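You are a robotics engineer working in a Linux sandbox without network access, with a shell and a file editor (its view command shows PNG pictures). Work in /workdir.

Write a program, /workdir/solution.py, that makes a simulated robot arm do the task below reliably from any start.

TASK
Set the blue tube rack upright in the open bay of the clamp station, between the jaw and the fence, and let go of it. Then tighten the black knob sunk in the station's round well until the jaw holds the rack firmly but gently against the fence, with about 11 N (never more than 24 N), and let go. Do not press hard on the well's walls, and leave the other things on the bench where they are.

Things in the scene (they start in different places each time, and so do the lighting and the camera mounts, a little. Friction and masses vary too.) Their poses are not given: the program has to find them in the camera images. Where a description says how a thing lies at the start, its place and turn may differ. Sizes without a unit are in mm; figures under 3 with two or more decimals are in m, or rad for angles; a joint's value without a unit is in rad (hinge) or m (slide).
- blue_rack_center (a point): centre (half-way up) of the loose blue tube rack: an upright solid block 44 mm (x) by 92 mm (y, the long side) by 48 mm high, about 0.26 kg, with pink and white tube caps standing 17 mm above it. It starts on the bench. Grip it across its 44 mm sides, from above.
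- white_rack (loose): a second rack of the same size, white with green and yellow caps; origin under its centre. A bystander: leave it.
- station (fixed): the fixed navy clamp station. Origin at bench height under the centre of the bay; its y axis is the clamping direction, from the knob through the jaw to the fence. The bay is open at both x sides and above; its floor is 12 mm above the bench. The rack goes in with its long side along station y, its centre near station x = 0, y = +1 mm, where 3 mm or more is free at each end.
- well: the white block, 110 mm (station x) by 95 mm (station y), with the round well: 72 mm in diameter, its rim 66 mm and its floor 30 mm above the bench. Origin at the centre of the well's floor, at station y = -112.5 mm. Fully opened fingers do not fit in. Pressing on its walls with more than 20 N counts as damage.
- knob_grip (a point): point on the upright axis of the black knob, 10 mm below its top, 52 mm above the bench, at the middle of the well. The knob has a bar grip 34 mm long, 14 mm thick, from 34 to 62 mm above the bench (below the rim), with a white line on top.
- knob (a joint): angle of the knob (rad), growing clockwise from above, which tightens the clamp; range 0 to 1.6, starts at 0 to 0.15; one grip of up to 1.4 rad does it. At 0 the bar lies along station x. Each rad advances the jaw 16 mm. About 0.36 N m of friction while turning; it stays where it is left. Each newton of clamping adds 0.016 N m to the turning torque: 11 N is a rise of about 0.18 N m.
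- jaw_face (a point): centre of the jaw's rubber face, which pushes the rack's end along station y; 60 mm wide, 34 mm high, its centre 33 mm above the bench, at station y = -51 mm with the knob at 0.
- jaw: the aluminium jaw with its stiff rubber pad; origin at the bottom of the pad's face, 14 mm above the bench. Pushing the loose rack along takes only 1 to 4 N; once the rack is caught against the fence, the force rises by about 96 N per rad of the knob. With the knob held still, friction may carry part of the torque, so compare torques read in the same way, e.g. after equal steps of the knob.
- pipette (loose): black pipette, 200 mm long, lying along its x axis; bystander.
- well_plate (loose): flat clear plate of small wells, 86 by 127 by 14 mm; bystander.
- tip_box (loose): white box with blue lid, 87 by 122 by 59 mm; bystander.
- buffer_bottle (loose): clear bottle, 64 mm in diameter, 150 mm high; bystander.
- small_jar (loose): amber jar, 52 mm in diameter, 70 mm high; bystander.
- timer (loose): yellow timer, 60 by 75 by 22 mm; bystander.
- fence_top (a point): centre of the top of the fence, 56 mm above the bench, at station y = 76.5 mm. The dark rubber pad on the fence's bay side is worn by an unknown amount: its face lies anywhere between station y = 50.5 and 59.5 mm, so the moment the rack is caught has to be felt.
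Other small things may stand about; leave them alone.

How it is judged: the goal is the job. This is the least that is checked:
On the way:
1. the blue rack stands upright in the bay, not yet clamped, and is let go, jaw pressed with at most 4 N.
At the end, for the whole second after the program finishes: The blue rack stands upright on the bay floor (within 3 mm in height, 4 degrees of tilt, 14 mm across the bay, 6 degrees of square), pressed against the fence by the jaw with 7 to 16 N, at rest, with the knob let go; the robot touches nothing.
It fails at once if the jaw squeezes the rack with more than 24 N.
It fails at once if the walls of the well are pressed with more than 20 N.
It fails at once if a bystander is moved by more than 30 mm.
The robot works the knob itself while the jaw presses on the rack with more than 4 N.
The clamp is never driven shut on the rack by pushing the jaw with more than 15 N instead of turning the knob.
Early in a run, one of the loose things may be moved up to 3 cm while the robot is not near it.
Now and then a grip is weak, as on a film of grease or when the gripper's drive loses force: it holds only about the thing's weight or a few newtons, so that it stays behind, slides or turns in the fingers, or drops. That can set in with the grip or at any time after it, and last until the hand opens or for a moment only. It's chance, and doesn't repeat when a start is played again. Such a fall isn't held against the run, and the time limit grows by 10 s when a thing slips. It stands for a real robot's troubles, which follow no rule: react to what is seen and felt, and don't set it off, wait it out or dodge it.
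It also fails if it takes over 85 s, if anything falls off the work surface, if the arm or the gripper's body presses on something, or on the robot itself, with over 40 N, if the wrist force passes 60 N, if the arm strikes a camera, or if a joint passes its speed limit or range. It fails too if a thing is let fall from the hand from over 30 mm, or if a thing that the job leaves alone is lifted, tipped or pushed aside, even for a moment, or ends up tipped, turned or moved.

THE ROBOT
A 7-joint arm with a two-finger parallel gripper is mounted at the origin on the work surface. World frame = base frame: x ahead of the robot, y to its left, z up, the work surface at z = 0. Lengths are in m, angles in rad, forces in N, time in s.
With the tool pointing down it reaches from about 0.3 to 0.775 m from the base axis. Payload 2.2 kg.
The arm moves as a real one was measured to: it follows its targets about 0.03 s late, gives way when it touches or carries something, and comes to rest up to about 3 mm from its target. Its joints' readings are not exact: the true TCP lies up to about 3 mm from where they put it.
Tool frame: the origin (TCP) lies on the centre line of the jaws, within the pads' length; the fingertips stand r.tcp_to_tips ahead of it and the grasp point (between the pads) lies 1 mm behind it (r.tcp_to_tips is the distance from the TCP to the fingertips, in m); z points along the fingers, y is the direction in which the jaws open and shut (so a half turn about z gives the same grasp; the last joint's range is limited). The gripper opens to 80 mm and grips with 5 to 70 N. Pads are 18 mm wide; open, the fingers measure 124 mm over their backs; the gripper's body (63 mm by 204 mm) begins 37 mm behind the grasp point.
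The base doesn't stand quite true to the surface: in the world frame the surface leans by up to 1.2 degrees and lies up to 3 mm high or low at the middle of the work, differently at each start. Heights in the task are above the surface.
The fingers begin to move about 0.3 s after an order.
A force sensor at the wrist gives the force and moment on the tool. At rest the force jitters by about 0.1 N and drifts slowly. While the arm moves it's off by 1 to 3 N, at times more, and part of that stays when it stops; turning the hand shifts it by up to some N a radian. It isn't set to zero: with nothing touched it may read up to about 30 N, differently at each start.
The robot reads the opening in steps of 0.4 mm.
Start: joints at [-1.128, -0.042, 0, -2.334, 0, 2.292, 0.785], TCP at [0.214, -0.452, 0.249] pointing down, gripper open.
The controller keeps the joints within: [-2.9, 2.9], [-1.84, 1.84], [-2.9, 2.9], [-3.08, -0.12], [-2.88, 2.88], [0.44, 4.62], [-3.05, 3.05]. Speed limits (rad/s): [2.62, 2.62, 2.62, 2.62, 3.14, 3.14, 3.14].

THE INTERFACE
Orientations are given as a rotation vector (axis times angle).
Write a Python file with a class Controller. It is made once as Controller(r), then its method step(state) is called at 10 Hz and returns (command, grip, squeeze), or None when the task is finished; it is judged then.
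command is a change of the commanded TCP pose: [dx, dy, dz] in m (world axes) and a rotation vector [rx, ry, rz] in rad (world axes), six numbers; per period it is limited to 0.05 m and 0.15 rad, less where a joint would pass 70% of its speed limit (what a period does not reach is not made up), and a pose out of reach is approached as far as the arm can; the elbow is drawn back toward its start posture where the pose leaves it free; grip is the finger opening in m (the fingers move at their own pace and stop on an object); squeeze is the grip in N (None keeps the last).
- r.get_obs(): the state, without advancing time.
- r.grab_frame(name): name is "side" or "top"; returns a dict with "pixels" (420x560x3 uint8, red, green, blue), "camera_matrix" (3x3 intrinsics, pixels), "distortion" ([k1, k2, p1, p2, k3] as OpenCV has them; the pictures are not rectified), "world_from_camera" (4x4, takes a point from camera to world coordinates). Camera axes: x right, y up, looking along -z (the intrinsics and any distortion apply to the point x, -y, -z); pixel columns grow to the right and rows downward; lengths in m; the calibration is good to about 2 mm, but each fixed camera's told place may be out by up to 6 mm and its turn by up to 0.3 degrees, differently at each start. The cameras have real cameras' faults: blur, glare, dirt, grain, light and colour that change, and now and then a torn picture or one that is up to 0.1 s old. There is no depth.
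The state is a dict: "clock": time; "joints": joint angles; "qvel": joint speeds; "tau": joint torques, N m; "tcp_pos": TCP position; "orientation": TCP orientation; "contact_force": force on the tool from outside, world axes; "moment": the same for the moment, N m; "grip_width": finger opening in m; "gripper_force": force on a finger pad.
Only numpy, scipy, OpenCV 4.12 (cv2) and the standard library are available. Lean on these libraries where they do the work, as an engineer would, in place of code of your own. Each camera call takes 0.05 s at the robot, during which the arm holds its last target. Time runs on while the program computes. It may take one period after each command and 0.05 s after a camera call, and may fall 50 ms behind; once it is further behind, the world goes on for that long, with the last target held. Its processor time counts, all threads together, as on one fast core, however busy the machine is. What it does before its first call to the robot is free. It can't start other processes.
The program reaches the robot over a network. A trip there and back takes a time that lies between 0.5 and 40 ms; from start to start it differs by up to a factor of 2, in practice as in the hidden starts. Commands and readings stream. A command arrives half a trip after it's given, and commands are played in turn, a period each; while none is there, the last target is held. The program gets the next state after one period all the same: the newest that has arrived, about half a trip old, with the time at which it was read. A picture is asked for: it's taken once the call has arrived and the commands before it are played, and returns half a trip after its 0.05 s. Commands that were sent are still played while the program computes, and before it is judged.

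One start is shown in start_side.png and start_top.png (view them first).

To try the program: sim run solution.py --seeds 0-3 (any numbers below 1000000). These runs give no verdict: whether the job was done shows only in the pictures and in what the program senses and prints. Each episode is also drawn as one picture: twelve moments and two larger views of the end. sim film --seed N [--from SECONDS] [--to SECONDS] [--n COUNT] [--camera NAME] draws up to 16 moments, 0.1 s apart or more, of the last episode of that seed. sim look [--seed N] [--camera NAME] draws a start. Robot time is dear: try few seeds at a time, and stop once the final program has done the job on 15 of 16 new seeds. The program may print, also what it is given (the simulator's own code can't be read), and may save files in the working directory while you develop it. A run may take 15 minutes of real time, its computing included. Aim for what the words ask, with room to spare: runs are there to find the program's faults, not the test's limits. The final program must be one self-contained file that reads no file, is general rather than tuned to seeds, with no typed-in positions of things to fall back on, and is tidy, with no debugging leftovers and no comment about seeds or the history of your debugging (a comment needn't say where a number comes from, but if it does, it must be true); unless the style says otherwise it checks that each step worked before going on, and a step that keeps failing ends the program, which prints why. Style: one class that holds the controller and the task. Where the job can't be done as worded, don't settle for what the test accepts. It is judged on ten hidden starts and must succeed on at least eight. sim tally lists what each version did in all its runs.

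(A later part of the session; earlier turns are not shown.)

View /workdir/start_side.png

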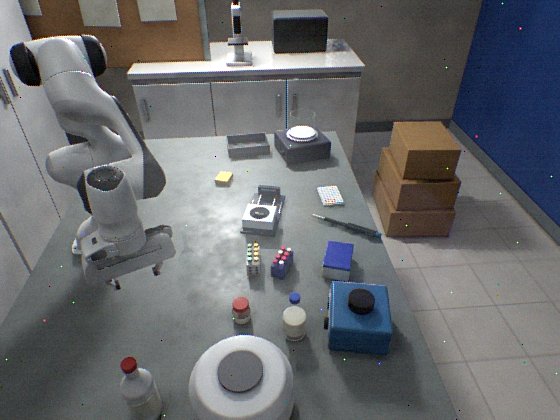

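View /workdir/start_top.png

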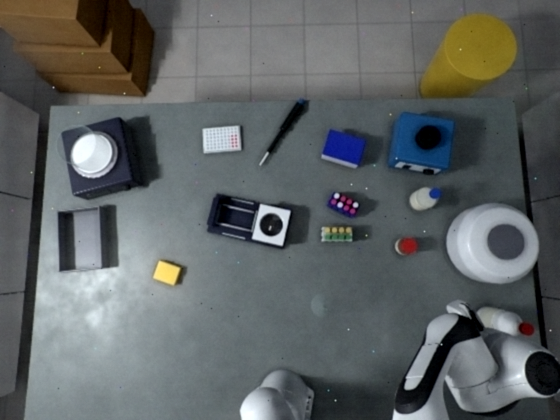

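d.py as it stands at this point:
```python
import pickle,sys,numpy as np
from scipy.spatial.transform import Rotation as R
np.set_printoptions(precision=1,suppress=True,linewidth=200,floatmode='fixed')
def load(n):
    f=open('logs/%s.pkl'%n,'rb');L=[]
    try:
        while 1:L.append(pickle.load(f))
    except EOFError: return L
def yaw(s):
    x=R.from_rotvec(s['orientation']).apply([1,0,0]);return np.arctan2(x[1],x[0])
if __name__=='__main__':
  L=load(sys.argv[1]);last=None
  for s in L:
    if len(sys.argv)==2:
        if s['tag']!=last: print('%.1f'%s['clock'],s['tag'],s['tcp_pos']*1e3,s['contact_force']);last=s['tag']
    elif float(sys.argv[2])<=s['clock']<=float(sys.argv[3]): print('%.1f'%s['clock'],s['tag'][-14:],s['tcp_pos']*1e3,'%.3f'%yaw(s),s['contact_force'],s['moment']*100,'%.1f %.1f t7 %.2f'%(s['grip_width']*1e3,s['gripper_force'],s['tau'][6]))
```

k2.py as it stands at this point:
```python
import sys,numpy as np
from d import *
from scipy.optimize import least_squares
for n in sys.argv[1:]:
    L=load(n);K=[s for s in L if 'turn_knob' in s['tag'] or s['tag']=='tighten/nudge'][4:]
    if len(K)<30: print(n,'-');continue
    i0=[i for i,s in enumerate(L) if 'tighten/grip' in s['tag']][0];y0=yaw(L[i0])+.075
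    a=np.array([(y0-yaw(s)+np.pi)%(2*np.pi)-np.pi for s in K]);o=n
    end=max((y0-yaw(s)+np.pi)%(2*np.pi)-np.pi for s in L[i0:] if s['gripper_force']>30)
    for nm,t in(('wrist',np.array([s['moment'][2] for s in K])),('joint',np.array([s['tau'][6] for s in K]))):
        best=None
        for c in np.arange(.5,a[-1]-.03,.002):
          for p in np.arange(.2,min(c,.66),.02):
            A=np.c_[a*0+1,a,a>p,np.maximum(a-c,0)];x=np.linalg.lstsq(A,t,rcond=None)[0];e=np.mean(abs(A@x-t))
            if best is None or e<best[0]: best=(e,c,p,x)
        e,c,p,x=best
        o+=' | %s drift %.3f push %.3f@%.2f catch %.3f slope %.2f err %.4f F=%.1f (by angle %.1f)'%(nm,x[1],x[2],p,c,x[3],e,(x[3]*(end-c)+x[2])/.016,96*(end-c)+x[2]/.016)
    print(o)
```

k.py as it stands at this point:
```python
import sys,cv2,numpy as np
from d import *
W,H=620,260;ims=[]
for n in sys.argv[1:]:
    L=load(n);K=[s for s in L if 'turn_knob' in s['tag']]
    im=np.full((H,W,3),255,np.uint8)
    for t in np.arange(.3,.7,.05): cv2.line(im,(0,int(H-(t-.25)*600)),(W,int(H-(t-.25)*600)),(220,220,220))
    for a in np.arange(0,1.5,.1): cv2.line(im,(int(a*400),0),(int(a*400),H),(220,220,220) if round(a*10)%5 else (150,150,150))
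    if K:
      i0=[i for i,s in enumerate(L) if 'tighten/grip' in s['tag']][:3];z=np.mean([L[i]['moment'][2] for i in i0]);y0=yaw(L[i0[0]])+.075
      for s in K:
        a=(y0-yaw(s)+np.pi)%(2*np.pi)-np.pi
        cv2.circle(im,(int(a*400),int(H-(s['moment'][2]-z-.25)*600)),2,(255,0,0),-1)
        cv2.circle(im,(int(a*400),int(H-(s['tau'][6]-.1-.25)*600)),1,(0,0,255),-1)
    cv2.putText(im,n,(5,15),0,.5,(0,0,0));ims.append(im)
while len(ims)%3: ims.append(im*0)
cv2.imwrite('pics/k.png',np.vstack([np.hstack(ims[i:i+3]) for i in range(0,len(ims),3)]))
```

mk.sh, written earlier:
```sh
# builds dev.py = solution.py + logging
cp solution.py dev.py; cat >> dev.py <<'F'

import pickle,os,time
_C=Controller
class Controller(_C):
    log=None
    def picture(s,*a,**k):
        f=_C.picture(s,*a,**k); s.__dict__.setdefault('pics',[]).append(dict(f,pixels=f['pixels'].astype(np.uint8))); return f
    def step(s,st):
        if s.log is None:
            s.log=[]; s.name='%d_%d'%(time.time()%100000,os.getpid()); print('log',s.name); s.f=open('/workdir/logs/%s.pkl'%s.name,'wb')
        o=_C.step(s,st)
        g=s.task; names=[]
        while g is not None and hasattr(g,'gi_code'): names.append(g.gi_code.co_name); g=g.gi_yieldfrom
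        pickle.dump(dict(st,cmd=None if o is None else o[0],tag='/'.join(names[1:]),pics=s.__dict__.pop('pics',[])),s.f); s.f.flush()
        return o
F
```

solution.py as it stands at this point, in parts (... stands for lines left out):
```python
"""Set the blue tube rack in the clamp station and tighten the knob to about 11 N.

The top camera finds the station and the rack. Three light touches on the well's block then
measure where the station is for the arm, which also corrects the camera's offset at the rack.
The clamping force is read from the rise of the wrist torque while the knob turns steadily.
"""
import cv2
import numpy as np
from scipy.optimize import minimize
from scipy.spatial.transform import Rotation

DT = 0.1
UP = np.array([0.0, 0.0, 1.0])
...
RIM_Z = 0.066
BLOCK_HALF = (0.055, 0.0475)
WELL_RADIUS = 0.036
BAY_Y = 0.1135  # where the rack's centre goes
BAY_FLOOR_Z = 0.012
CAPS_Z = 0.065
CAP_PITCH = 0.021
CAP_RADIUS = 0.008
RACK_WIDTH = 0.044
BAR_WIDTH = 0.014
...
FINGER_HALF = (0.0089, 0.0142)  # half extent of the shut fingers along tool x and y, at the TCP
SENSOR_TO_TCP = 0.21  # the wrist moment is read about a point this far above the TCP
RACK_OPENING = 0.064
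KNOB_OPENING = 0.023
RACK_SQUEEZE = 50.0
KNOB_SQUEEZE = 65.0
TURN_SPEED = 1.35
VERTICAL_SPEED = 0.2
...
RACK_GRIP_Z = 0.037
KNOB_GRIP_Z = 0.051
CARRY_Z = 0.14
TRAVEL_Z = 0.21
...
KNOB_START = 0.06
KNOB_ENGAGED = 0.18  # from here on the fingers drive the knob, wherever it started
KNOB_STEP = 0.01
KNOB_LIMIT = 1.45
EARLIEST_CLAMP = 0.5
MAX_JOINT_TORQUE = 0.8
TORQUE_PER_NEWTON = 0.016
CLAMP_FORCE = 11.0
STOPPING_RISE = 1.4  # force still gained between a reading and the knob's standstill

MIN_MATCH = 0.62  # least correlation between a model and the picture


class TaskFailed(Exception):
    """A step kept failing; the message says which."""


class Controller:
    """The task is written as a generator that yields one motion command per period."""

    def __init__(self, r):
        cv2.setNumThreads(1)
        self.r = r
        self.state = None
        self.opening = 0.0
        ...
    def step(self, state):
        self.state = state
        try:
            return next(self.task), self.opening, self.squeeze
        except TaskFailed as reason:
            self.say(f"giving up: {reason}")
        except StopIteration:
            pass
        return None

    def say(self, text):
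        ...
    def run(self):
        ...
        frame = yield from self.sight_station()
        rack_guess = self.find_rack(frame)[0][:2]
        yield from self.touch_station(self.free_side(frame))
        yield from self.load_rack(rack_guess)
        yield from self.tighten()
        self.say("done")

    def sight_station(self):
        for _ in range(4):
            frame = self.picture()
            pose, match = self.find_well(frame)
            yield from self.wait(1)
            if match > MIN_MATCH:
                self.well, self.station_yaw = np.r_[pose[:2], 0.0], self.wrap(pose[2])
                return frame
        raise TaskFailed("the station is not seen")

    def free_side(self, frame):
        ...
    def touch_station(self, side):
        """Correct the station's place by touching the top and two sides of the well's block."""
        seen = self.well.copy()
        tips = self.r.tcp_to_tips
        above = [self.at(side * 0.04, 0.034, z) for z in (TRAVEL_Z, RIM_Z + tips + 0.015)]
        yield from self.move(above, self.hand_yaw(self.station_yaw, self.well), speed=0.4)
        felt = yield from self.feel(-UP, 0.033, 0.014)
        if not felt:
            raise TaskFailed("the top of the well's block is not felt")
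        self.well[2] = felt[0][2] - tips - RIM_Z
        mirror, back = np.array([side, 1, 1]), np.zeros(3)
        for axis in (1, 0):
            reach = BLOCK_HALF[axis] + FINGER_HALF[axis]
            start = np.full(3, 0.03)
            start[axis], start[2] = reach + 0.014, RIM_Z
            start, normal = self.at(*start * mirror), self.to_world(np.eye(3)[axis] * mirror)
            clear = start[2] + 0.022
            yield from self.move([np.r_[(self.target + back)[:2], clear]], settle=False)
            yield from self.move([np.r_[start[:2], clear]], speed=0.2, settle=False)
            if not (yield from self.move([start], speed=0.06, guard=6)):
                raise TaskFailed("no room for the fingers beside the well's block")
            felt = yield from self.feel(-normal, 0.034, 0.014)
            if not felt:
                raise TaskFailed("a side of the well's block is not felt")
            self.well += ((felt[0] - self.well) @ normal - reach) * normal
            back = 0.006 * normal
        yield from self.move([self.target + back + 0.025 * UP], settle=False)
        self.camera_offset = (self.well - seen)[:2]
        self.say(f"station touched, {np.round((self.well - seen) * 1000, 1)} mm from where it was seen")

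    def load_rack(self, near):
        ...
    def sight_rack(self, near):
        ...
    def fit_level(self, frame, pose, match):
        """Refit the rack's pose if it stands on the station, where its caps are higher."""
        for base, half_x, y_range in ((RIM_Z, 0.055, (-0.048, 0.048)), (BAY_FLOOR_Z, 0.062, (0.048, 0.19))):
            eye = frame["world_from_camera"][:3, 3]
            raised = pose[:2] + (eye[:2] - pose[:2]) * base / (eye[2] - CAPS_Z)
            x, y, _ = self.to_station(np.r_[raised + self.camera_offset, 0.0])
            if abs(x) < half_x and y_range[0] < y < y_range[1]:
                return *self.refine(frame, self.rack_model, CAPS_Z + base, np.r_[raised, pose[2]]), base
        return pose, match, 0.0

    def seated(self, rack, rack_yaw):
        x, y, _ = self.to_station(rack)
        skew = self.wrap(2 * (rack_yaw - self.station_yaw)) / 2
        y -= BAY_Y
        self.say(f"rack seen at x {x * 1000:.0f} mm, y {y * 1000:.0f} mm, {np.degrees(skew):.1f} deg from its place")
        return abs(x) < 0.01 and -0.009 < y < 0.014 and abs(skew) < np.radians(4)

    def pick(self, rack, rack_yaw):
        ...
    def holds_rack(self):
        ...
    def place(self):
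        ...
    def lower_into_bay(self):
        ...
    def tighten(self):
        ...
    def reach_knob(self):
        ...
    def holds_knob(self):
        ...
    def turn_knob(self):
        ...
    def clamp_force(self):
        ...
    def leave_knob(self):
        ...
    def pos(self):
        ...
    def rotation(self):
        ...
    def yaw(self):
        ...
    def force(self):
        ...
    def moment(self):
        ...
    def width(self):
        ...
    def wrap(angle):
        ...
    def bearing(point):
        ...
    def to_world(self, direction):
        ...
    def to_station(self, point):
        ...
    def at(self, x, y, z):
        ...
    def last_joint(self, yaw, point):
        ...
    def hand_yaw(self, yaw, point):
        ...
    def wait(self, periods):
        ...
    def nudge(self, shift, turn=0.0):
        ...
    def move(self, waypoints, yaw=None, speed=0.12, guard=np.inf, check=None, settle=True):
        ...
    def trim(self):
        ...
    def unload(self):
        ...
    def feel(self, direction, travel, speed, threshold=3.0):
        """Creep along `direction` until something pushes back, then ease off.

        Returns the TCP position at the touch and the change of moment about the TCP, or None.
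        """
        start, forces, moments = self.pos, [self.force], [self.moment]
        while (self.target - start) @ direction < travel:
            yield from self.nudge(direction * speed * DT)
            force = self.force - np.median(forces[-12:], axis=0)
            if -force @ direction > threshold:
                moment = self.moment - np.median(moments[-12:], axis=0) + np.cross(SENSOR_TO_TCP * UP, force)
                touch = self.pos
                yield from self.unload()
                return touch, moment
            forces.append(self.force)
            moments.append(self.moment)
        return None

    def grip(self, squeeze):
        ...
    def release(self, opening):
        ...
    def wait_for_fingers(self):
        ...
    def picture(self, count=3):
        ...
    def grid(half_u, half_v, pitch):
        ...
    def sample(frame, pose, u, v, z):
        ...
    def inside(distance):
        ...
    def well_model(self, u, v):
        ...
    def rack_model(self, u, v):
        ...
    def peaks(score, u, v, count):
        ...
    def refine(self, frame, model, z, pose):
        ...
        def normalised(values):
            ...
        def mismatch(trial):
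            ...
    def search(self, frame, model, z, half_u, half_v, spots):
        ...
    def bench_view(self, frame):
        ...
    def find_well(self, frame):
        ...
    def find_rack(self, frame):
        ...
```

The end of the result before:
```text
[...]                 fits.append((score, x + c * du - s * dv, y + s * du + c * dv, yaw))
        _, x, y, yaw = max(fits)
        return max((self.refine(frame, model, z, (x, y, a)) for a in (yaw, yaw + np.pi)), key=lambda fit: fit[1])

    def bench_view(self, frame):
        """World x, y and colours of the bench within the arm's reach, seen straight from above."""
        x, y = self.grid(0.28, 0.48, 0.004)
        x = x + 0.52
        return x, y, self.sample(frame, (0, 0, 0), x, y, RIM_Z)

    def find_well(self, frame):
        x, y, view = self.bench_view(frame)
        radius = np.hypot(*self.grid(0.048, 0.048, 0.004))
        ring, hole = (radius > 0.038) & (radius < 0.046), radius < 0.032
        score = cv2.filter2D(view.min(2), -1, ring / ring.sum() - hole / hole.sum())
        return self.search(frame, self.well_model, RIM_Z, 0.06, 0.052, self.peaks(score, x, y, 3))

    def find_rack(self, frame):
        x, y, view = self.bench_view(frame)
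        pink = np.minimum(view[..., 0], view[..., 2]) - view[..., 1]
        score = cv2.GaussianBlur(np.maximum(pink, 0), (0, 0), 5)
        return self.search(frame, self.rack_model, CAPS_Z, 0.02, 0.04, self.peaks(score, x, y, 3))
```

```bash
cd /workdir; sim film --seed 5 --from 16.5 --to 22 --n 6 --camera side; cat > df.py <<'E'
import sys,cv2,numpy as np
from d import *
from solution import *
c=Controller(None);rows=[]
for n in sys.argv[1:]:
    P=[f for s in load(n) for f in s['pics']];r=[]
    x,y=c.grid(.14,.14,.0006)
    for f in P[:3]:
        im=c.sample(dict(f,pixels=f['pixels'].astype(np.float32)),(.31,-.07,0),x,y,0.0)
        im=(im/np.median(im,(0,1))-1)*400+128
        r.append(im.clip(0,255).astype(np.uint8))
    rows.append(np.hstack(r))
cv2.imwrite('pics/r.png',np.vstack(rows)[...,::-1])
E
python3 df.py 27590_12458 27591_12455 27591_12459; ls -t pics | head -3
```

View /workdir/pics/r.png

```text
picture: /workdir/pics/part_1_5.png
r.png
part_1_5.png
part_0_8.png
```

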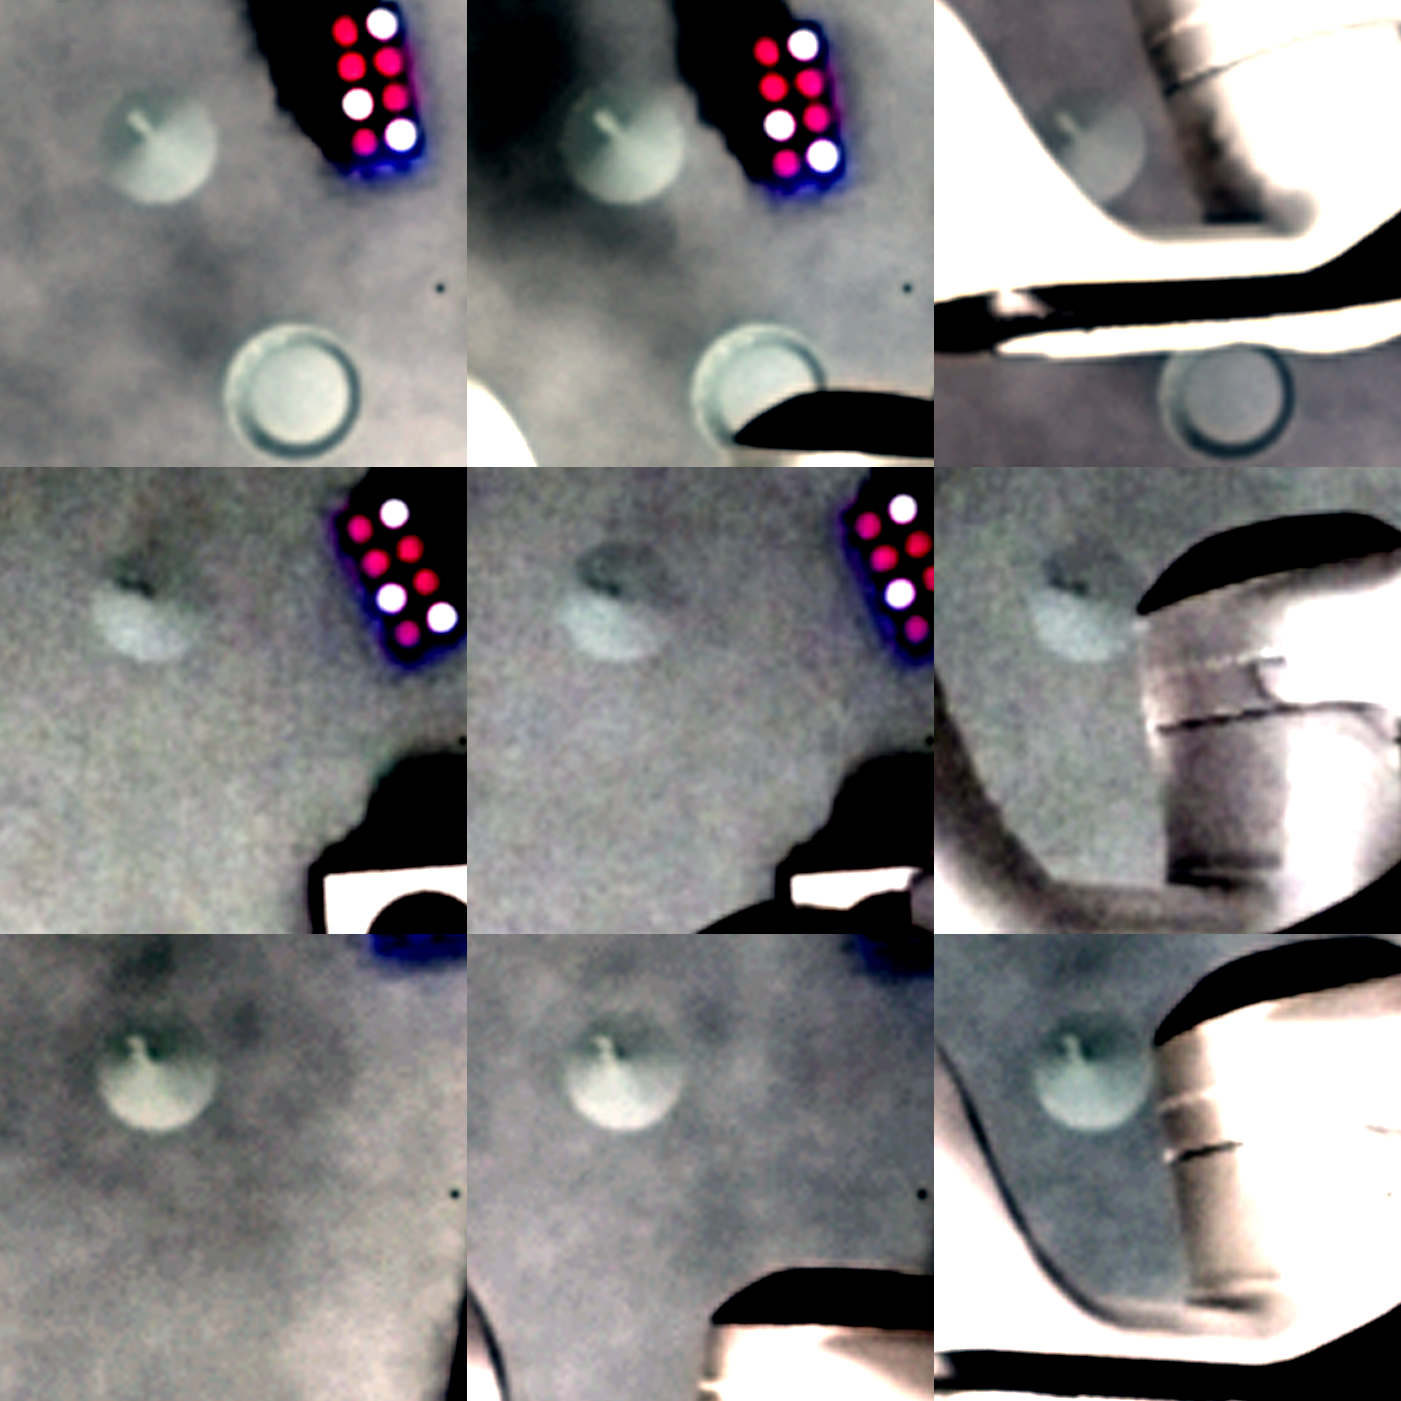

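```bash
cd /workdir; cat > ci.py <<'E'
import sys,cv2,numpy as np,glob,os
from d import *
from solution import *
c=Controller(None);ims=[]
def roundness(frame,x,y):
    grey=np.log(np.maximum(c.sample(frame,(0,0,0),x,y,0.03).mean(2),0)+5)
    grey=cv2.GaussianBlur(grey,(0,0),1)
    g=cv2.Sobel(grey,-1,1,0,scale=1/8)+1j*cv2.Sobel(grey,-1,0,1,scale=1/8)
    e=g*g/(abs(g)**2+.005**2)
    u,v=c.grid(.045,.045,.003);r=np.hypot(u,v);a=2*np.arctan2(v,u);S=[]
    for R in(.03,.034,.038):
        k=(abs(r-R)<.0035)*1.;k/=k.sum()
        S.append(cv2.filter2D(e.real,-1,k*np.cos(a))+cv2.filter2D(e.imag,-1,k*np.sin(a)))
    return np.max(S,0),grey
for n in "27241_6705 27241_6706 27395_8543 27395_8544 27395_8547 27590_12458 27591_12455 27591_12461 27591_12459 27655_14234 27657_14237 27658_14240 27664_14551".split():
    f=[f for s in load(n) for f in s['pics']][0];f=dict(f,pixels=f['pixels'].astype(np.float32))
    x,y=c.grid(.28,.33,.003);x=x+.48;y=y-.2
    S,g=roundness(f,x,y);o=n
    for p in c.peaks(S,x,y,7):
        o+=' (%.2f,%.2f) %.2f'%(*p,S[(x==p[0])&(y==p[1])][0])
    print(o)
E
python3 ci.py
```

```text
27241_6705 (0.34,0.04) 0.79 (0.38,-0.48) 0.77 (0.27,-0.11) 0.73 (0.43,-0.41) 0.70 (0.55,-0.44) 0.64 (0.35,-0.23) 0.59 (0.76,-0.39) 0.52
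27241_6706 (0.43,-0.01) 0.99 (0.61,-0.40) 0.72 (0.45,-0.44) 0.70 (0.59,-0.12) 0.62 (0.63,-0.49) 0.60 (0.46,0.08) 0.57 (0.27,-0.12) 0.55
27395_8543 (0.56,-0.03) 1.00 (0.35,0.02) 0.80 (0.62,-0.44) 0.70 (0.42,-0.46) 0.67 (0.58,-0.24) 0.60 (0.56,0.06) 0.59 (0.47,-0.23) 0.57
27395_8544 (0.43,-0.07) 0.99 (0.61,-0.49) 0.71 (0.46,0.02) 0.62 (0.40,-0.39) 0.62 (0.22,-0.49) 0.56 (0.70,-0.30) 0.56 (0.67,-0.21) 0.55
27395_8547 (0.64,-0.06) 0.99 (0.35,0.03) 0.77 (0.60,-0.46) 0.77 (0.44,-0.44) 0.69 (0.65,0.03) 0.63 (0.48,-0.23) 0.61 (0.57,-0.28) 0.60
27590_12458 (0.58,0.02) 1.00 (0.36,0.03) 0.82 (0.55,-0.45) 0.68 (0.27,-0.12) 0.62 (0.61,-0.41) 0.59 (0.46,-0.44) 0.54 (0.40,-0.13) 0.53
27591_12455 (0.43,0.08) 0.99 (0.60,-0.46) 0.72 (0.46,-0.39) 0.64 (0.42,-0.13) 0.60 (0.68,-0.30) 0.54 (0.52,-0.15) 0.50 (0.21,-0.41) 0.49
27591_12461 (0.56,0.09) 0.99 (0.62,-0.42) 0.84 (0.35,0.02) 0.80 (0.44,-0.43) 0.69 (0.27,-0.12) 0.68 (0.64,-0.16) 0.59 (0.22,-0.48) 0.55
27591_12459 (0.51,0.09) 0.99 (0.43,-0.44) 0.79 (0.54,-0.46) 0.73 (0.27,-0.12) 0.62 (0.43,-0.24) 0.59 (0.60,-0.20) 0.57 (0.47,-0.48) 0.56
27655_14234 (0.65,-0.03) 0.99 (0.35,0.03) 0.71 (0.46,-0.48) 0.64 (0.44,-0.42) 0.61 (0.56,-0.38) 0.59 (0.57,-0.22) 0.58 (0.40,-0.28) 0.57
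27657_14237 (0.55,0.05) 0.99 (0.35,0.03) 0.83 (0.58,-0.42) 0.80 (0.39,-0.46) 0.64 (0.48,-0.30) 0.61 (0.59,-0.18) 0.58 (0.47,-0.19) 0.56
27658_14240 (0.46,0.10) 0.83 (0.58,-0.45) 0.69 (0.39,-0.46) 0.69 (0.59,-0.29) 0.63 (0.55,-0.12) 0.57 (0.51,-0.49) 0.55 (0.68,0.05) 0.52
27664_14551 (0.36,0.03) 0.74 (0.63,-0.43) 0.67 (0.47,-0.43) 0.62 (0.40,-0.51) 0.56 (0.67,-0.08) 0.55 (0.27,-0.12) 0.54 (0.46,-0.49) 0.54
```

```bash
cd /workdir; python3 - <<'E'
s=open('solution.py').read()
def rep(a,b):
    global s
    assert a in s,a
    s=s.replace(a,b)
rep('''class TaskFailed(Exception):
    """A step kept failing; the message says which."""


''','')
s=s.replace("TaskFailed","RuntimeError")
rep('''    """The task is written as a generator that yields one motion command per period."""''','''    """The task is a generator that yields one motion command per period.

    A step that keeps failing raises RuntimeError, which ends the program with its message.
    """''')
rep("from the rise of the wrist torque while","from the rise of the turning torque while")
rep('''        above = [self.at(side * 0.04, 0.034, z) for z in (TRAVEL_Z, RIM_Z + tips + 0.015)]
        yield from self.move(above, self.hand_yaw(self.station_yaw, self.well), speed=0.4)
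''','''        hover = self.at(side * 0.04, 0.034, RIM_Z + tips + 0.015)
        above = [np.r_[hover[:2], TRAVEL_Z], hover + 0.012 * UP]
        yield from self.move(above, self.hand_yaw(self.station_yaw, self.well), speed=0.4, settle=False)
        yield from self.move([hover], speed=0.06)
        yield from self.trim()
''')
rep('''            force = self.force - np.median(forces[-12:], axis=0)
            if -force @ direction > threshold:
                moment =''','''            free = np.median(forces[-12:], axis=0)
            if (free - self.force) @ direction > threshold:
                yield from self.wait(1)  # a real touch lasts, a jolt of the sensor does not
            force = self.force - free
            if -force @ direction > threshold:
                moment =''')
rep('''        for base, half_x, y_range in ((RIM_Z, 0.055, (-0.048, 0.048)), (BAY_FLOOR_Z, 0.062, (0.048, 0.19))):
            eye = frame["world_from_camera"][:3, 3]
''','''        eye = frame["world_from_camera"][:3, 3]
        for base, half_x, y_range in ((RIM_Z, 0.055, (-0.048, 0.048)), (BAY_FLOOR_Z, 0.062, (0.048, 0.19))):
''')
rep('''    def sight_station(self):
''','''    def sight_station(self):
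        """Locate the station in the top camera's view and return the frame."""
''')
rep('''    def seated(self, rack, rack_yaw):
''','''    def seated(self, rack, rack_yaw):
        """Whether the rack stands square and near the middle of the bay."""
''')
open('solution.py','w').write(s)
E
sh mk.sh; sim run dev.py --seeds 20-23 | tee o.txt; N=$(grep ' log ' o.txt | awk '{print $2}'); python3 k2.py $N; sim tally | tail -2
```

```text
seed 20: ran (47.92 s, 0.81 s of it while the program computed)
  peaks (forces smoothed over 0.04 s; joint_speed as a share of its limit): {'wrist_N': 5.54, 'joint_speed': 0.5}
  printed:
    log 29188_26794
    [ 13.8 s] station touched, [0.4 7.2 1.4] mm from where it was seen
    [ 28.1 s] rack set down in the bay
    [ 32.1 s] rack seen at x -0 mm, y 2 mm, 0.1 deg from its place
    [ 46.6 s] clamped with 11.7 N at a knob angle of 0.79 rad
    [ 46.6 s] done
seed 21: ran (53.77 s, 0.87 s of it while the program computed)
  peaks (forces smoothed over 0.04 s; joint_speed as a share of its limit): {'wrist_N': 7.55, 'joint_speed': 0.6}
  printed:
    log 29188_26796
    [ 14.6 s] station touched, [-4.5 -3.5 -0.5] mm from where it was seen
    [ 29.5 s] rack set down in the bay
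    [ 33.5 s] rack seen at x 2 mm, y 2 mm, 0.1 deg from its place
    [ 52.5 s] clamped with 11.2 N at a knob angle of 1.22 rad
    [ 52.5 s] done
seed 22: ran (56.26 s, 1.15 s of it while the program computed)
  peaks (forces smoothed over 0.04 s; joint_speed as a share of its limit): {'wrist_N': 10.45, 'joint_speed': 0.4}
  printed:
    log 29188_26798
    [ 14.8 s] station touched, [ 2.   3.7 -0.7] mm from where it was seen
    [ 30.0 s] rack set down in the bay
    [ 34.1 s] rack seen at x 0 mm, y -1 mm, -0.2 deg from its place
    [ 54.9 s] giving up: the knob is jammed, or the jaw has not caught the rack
seed 23: ran (48.59 s, 0.55 s of it while the program computed)
  peaks (forces smoothed over 0.04 s; joint_speed as a share of its limit): {'wrist_N': 7.63, 'joint_speed': 0.53}
  printed:
    log 29189_26800
    [ 13.7 s] station touched, [0.1 7.  2.7] mm from where it was seen
    [ 27.7 s] rack set down in the bay
    [ 31.7 s] rack seen at x 1 mm, y 2 mm, -0.1 deg from its place
    [ 47.3 s] clamped with 11.3 N at a knob angle of 0.89 rad
    [ 47.3 s] done
seed 20 drawn, picture: /workdir/pics/film_32_20.png
seed 21 drawn, picture: /workdir/pics/film_32_21.png
seed 22 drawn, picture: /workdir/pics/film_32_22.png
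seed 23 drawn, picture: /workdir/pics/film_32_23.png
4 run
29188_26794 | wrist drift -0.000 push 0.006@0.50 catch 0.694 slope 1.46 err 0.0049 F=10.2 (by angle 10.8) | joint drift 0.050 push -0.011@0.26 catch 0.684 slope 1.35 err 0.0053 F=9.3 (by angle 10.7)
29188_26796 | wrist drift 0.097 push 0.015@0.50 catch 1.126 slope 1.40 err 0.0069 F=10.4 (by angle 11.3) | joint drift 0.007 push 0.007@0.50 catch 1.116 slope 1.43 err 0.0045 F=11.0 (by angle 11.7)
29188_26798 | wrist drift 0.086 push 0.016@0.36 catch 1.452 slope -10.31 err 0.0291 F=-14.5 (by angle 3.3) | joint drift 0.038 push -0.018@0.42 catch 1.452 slope -9.42 err 0.0275 F=-15.3 (by angle 1.2)
29189_26800 | wrist drift -0.119 push 0.017@0.34 catch 0.784 slope 1.24 err 0.0070 F=10.4 (by angle 12.6) | joint drift 0.007 push 0.010@0.52 catch 0.790 slope 1.52 err 0.0045 F=11.4 (by angle 11.6)
version 11, dev.py: 4 runs, on seeds 20-23; peak wrist force 10 N, highest fall 0 mm, largest shift of a thing to be left alone 0 mm
The program as it stands hasn't run.
```

```bash
cd /workdir; python3 k.py 29188_26798; python3 d.py 29188_26798 36.5 55 | awk 'NR<30 || NR%3==0'
```

View /workdir/pics/film_32_22.png

```text
36.5 nob/move/nudge [478.5  64.6  85.3] -3.111 [-1.9 -3.9 -8.2] [  8.8 -14.8   4.7] 22.9 0.0 t7 0.02
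36.6 nob/move/nudge [478.3  64.6  83.4] -3.111 [-1.8 -4.2 -8.1] [ 10.8 -13.6   4.6] 22.9 0.0 t7 0.04
36.7 nob/move/nudge [478.3  64.6  80.6] -3.111 [-1.3 -4.2 -8.4] [  6.9 -16.6   5.3] 22.9 0.0 t7 0.03
36.8 nob/move/nudge [478.3  64.6  77.5] -3.111 [-1.7 -3.9 -8.6] [  9.6 -14.6   5.5] 22.9 0.0 t7 0.04
36.9 nob/move/nudge [478.3  64.6  74.5] -3.111 [-1.8 -4.1 -8.4] [  9.7 -15.6   4.9] 22.9 0.0 t7 0.04
37.0 nob/move/nudge [478.3  64.6  71.7] -3.111 [-1.5 -4.1 -7.9] [  9.1 -14.9   4.4] 22.9 0.0 t7 0.02
37.1 nob/move/nudge [478.3  64.6  68.9] -3.111 [-1.5 -3.7 -8.5] [  8.0 -13.8   4.8] 22.9 0.0 t7 0.04
37.2 nob/move/nudge [478.3  64.6  65.9] -3.111 [-1.8 -4.1 -8.4] [  9.8 -15.2   3.5] 22.9 0.0 t7 0.03
37.3 nob/move/nudge [478.3  64.6  63.0] -3.111 [-1.7 -4.0 -8.5] [  9.0 -13.8   5.0] 22.9 0.0 t7 0.04
37.4 nob/move/nudge [478.3  64.6  60.1] -3.111 [-1.6 -4.0 -8.5] [  8.5 -14.6   4.4] 22.9 0.0 t7 0.03
37.5 nob/move/nudge [478.3  64.6  57.2] -3.111 [-1.6 -4.0 -8.4] [  9.0 -15.3   5.6] 22.9 0.0 t7 0.02
37.6 nob/move/nudge [478.4  64.6  54.4] -3.111 [-1.4 -4.3 -8.3] [  8.5 -14.5   6.0] 22.9 0.0 t7 0.03
37.7 nob/move/nudge [478.4  64.6  52.4] -3.111 [-1.7 -3.8 -8.4] [  9.4 -13.9   5.0] 22.9 0.0 t7 0.03
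37.8 nob/move/nudge [478.5  64.6  51.4] -3.111 [-1.7 -4.0 -8.6] [ 10.2 -14.0   4.8] 22.9 0.0 t7 0.03
37.9 nob/move/nudge [478.6  64.6  51.1] -3.111 [-1.9 -3.9 -8.2] [  9.6 -15.5   4.0] 22.9 0.0 t7 0.03
38.0 nob/move/nudge [478.6  64.6  51.2] -3.111 [-1.8 -4.0 -8.3] [  8.3 -15.3   5.6] 22.9 0.0 t7 0.03
38.1 r_fingers/wait [478.7  64.6  51.2] -3.111 [-1.8 -4.2 -8.1] [  9.9 -14.1   5.2] 22.9 0.0 t7 0.03
38.2 r_fingers/wait [478.7  64.6  51.2] -3.111 [-1.9 -4.0 -8.3] [  8.2 -14.1   4.7] 22.9 0.0 t7 0.04
38.3 r_fingers/wait [478.7  64.6  51.2] -3.111 [-1.7 -4.0 -8.1] [  8.7 -14.1   4.5] 22.9 0.0 t7 0.03
38.4 r_fingers/wait [478.7  64.6  51.2] -3.111 [-1.7 -4.1 -8.3] [  8.7 -14.2   3.9] 22.9 0.0 t7 0.04
38.5 r_fingers/wait [478.7  64.6  51.2] -3.111 [-1.5 -4.2 -8.3] [  8.6 -14.1   3.2] 19.0 0.0 t7 0.03
38.6 r_fingers/wait [478.7  64.7  51.2] -3.109 [-3.2 -0.7 -7.8] [86.7 14.6 23.7] 13.8 64.9 t7 0.13
38.7 urn_knob/nudge [478.7  64.8  51.2] -3.109 [-2.5 -4.2 -7.6] [-6.0  2.1 24.0] 13.8 64.9 t7 0.14
38.8 urn_knob/nudge [478.7  64.8  51.2] -3.111 [-2.7 -4.3 -7.7] [-2.0  3.1 40.3] 13.8 64.9 t7 0.48
38.9 urn_knob/nudge [478.7  64.8  51.2] -3.120 [-2.4 -4.5 -7.7] [-7.0  0.7 40.2] 13.8 64.9 t7 0.47
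39.0 urn_knob/nudge [478.7  64.8  51.2] -3.130 [-2.5 -3.9 -7.6] [ 0.1  4.6 40.3] 13.8 64.9 t7 0.49
39.1 urn_knob/nudge [478.7  64.7  51.2] -3.140 [-2.7 -3.7 -7.9] [ 4.2  4.8 41.6] 13.8 64.9 t7 0.47
39.2 urn_knob/nudge [478.7  64.7  51.2] 3.133 [-2.6 -4.0 -8.0] [ 1.9  2.7 40.2] 13.8 64.9 t7 0.48
39.3 urn_knob/nudge [478.7  64.7  51.2] 3.123 [-2.4 -4.2 -8.0] [ 0.7  3.0 42.4] 13.8 64.9 t7 0.48
39.4 urn_knob/nudge [478.7  64.7  51.2] 3.113 [-2.8 -4.0 -8.1] [ 0.1  2.0 42.3] 13.8 64.9 t7 0.47
39.7 urn_knob/nudge [478.7  64.7  51.2] 3.083 [-2.8 -3.6 -8.1] [-1.8  3.0 42.2] 13.8 64.9 t7 0.47
40.0 urn_knob/nudge [478.7  64.7  51.2] 3.053 [-2.9 -4.1 -7.6] [-3.7  4.1 42.7] 13.8 64.9 t7 0.47
40.3 urn_knob/nudge [478.7  64.6  51.2] 3.023 [-2.8 -4.0 -7.9] [-7.7  7.7 42.8] 13.8 64.9 t7 0.48
40.6 urn_knob/nudge [478.7  64.6  51.2] 2.993 [-2.8 -4.5 -8.0] [-9.6  9.1 43.6] 13.8 64.9 t7 0.48
40.9 urn_knob/nudge [478.7  64.6  51.2] 2.963 [-2.9 -4.4 -8.1] [-13.0  11.0  43.9] 13.8 64.9 t7 0.49
41.2 urn_knob/nudge [478.7  64.5  51.2] 2.933 [-2.8 -4.2 -7.5] [-14.6  11.3  45.4] 13.8 65.0 t7 0.48
41.5 urn_knob/nudge [478.7  64.5  51.2] 2.903 [-2.7 -4.2 -7.8] [-14.9  12.5  43.7] 13.8 65.0 t7 0.48
41.8 urn_knob/nudge [478.7  64.5  51.2] 2.873 [-2.3 -4.5 -7.9] [-17.8  11.9  45.0] 13.8 65.0 t7 0.47
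42.1 urn_knob/nudge [478.7  64.4  51.2] 2.843 [-3.0 -4.3 -7.6] [-21.3  12.8  44.9] 13.8 65.0 t7 0.48
42.4 urn_knob/nudge [478.7  64.4  51.2] 2.813 [-3.1 -4.4 -7.9] [-23.0  13.1  47.4] 13.8 65.0 t7 0.47
42.7 urn_knob/nudge [478.7  64.4  51.2] 2.783 [-3.0 -4.4 -7.6] [-24.8  13.8  47.8] 13.8 65.0 t7 0.48
43.0 urn_knob/nudge [478.7  64.4  51.2] 2.753 [-2.8 -4.2 -7.7] [-26.4  12.4  45.9] 13.8 65.0 t7 0.47
43.3 urn_knob/nudge [478.7  64.3  51.2] 2.723 [-2.8 -4.6 -7.5] [-29.1  13.6  47.0] 13.8 65.0 t7 0.47
43.6 urn_knob/nudge [478.7  64.3  51.2] 2.693 [-2.9 -4.6 -7.5] [-30.9  14.7  47.2] 13.8 65.0 t7 0.48
43.9 urn_knob/nudge [478.6  64.3  51.2] 2.663 [-2.6 -4.5 -7.8] [-33.3  14.5  46.9] 13.8 65.0 t7 0.48
44.2 urn_knob/nudge [478.6  64.3  51.2] 2.633 [-2.9 -4.5 -7.2] [-34.8  17.9  47.5] 13.8 65.0 t7 0.47
44.5 urn_knob/nudge [478.6  64.2  51.2] 2.603 [-3.2 -4.8 -7.2] [-37.2  16.6  49.0] 13.8 65.0 t7 0.48
44.8 urn_knob/nudge [478.6  64.2  51.2] 2.573 [-3.3 -4.7 -6.9] [-40.4  20.1  48.8] 13.8 65.0 t7 0.48
45.1 urn_knob/nudge [478.6  64.2  51.2] 2.543 [-3.0 -4.2 -6.7] [-43.7  23.5  49.5] 13.8 65.0 t7 0.48
45.4 urn_knob/nudge [478.6  64.2  51.2] 2.513 [-3.3 -4.8 -6.5] [-42.3  25.2  50.3] 13.8 65.0 t7 0.48
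45.7 urn_knob/nudge [478.6  64.1  51.2] 2.483 [-3.6 -4.8 -6.4] [-44.4  26.9  50.4] 13.8 65.0 t7 0.48
46.0 urn_knob/nudge [478.6  64.1  51.2] 2.453 [-3.7 -5.1 -6.2] [-48.0  30.7  50.7] 13.8 65.0 t7 0.48
46.3 urn_knob/nudge [478.6  64.1  51.2] 2.423 [-3.6 -4.4 -5.7] [-49.7  34.6  50.1] 13.8 65.0 t7 0.48
46.6 urn_knob/nudge [478.5  64.1  51.2] 2.393 [-3.7 -4.8 -5.5] [-52.0  39.7  49.7] 13.8 65.0 t7 0.49
46.9 urn_knob/nudge [478.5  64.1  51.2] 2.363 [-3.9 -5.0 -4.7] [-54.4  44.2  50.6] 13.8 65.0 t7 0.48
47.2 urn_knob/nudge [478.5  64.0  51.2] 2.333 [-4.2 -5.4 -4.3] [-56.4  48.8  50.9] 13.8 65.0 t7 0.48
47.5 urn_knob/nudge [478.5  64.0  51.2] 2.303 [-4.2 -4.9 -4.2] [-59.7  54.4  52.0] 13.8 65.0 t7 0.48
47.8 urn_knob/nudge [478.5  64.0  51.2] 2.273 [-4.4 -5.3 -3.6] [-59.4  58.5  50.3] 13.8 65.0 t7 0.48
48.1 urn_knob/nudge [478.5  64.0  51.2] 2.243 [-5.0 -5.4 -3.4] [-62.5  62.1  50.9] 13.8 65.0 t7 0.49
48.4 urn_knob/nudge [478.4  64.0  51.2] 2.213 [-4.7 -5.2 -2.9] [-63.8  65.8  51.9] 13.8 65.0 t7 0.48
48.7 urn_knob/nudge [478.4  64.0  51.2] 2.183 [-5.0 -5.4 -3.1] [-65.6  67.2  52.4] 13.8 65.0 t7 0.48
49.0 urn_knob/nudge [478.4  63.9  51.2] 2.153 [-4.5 -5.2 -3.2] [-66.4  69.4  51.6] 13.8 65.0 t7 0.48
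49.3 urn_knob/nudge [478.4  63.9  51.2] 2.123 [-4.9 -5.5 -3.2] [-68.1  69.5  52.4] 13.8 65.0 t7 0.47
49.6 urn_knob/nudge [478.4  63.9  51.2] 2.093 [-4.8 -5.5 -3.2] [-71.6  71.3  53.4] 13.8 65.0 t7 0.48
49.9 urn_knob/nudge [478.4  63.9  51.2] 2.063 [-5.0 -5.5 -2.8] [-72.3  72.6  52.0] 13.8 65.0 t7 0.48
50.2 urn_knob/nudge [478.3  63.9  51.2] 2.033 [-4.8 -5.7 -3.1] [-74.7  73.7  52.3] 13.8 65.0 t7 0.49
50.5 urn_knob/nudge [478.3  63.9  51.2] 2.003 [-4.9 -5.5 -3.0] [-74.4  75.6  52.6] 13.8 65.0 t7 0.47
50.8 urn_knob/nudge [478.3  63.9  51.2] 1.973 [-4.6 -5.8 -2.9] [-76.1  76.9  52.0] 13.8 65.0 t7 0.46
51.1 urn_knob/nudge [478.3  63.9  51.2] 1.943 [-4.8 -5.6 -3.0] [-79.0  76.4  52.4] 13.8 65.0 t7 0.49
51.4 urn_knob/nudge [478.3  63.8  51.2] 1.913 [-5.1 -5.7 -2.8] [-78.9  77.3  52.0] 13.8 65.0 t7 0.48
51.7 urn_knob/nudge [478.2  63.8  51.2] 1.883 [-5.0 -5.8 -2.8] [-80.0  80.7  51.1] 13.8 65.0 t7 0.48
52.0 urn_knob/nudge [478.2  63.8  51.2] 1.853 [-5.1 -5.7 -2.6] [-81.8  80.2  51.6] 13.8 65.0 t7 0.48
52.3 urn_knob/nudge [478.2  63.8  51.2] 1.823 [-5.1 -5.7 -2.7] [-80.9  82.3  52.4] 13.8 65.0 t7 0.48
52.6 urn_knob/nudge [478.2  63.8  51.2] 1.793 [-4.8 -5.7 -2.7] [-82.9  84.0  51.7] 13.8 65.0 t7 0.48
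52.9 r_fingers/wait [478.2  63.8  51.2] 1.771 [-4.8 -5.9 -2.8] [-84.9  80.6  78.5] 13.8 65.1 t7 0.72
53.2 r_fingers/wait [478.3  64.0  51.2] 1.763 [-0.7 -4.6 -8.5] [-32.0 -20.6  11.5] 17.8 0.0 t7 -0.03
53.5 nob/move/nudge [478.5  64.6  51.3] 1.763 [-0.7 -4.4 -8.6] [-30.0 -17.0  14.6] 22.9 0.0 t7 0.13
53.8 nob/move/nudge [480.6  65.1  64.7] 1.763 [-0.6 -4.7 -8.2] [-28.6 -18.3  14.6] 22.9 0.0 t7 0.14
54.1 nob/move/nudge [480.3  65.1  88.6] 1.764 [-0.9 -5.1 -9.0] [-31.6 -19.6  14.8] 22.9 0.0 t7 0.13
54.4 nob/move/nudge [480.3  65.0 111.8] 1.764 [-0.2 -5.1 -8.3] [-28.8 -19.6  14.5] 22.9 0.0 t7 0.13
54.7 nob/move/nudge [479.9  65.0 120.3] 1.764 [-0.7 -4.4 -8.3] [-30.0 -19.9  14.3] 22.9 0.0 t7 0.14
```

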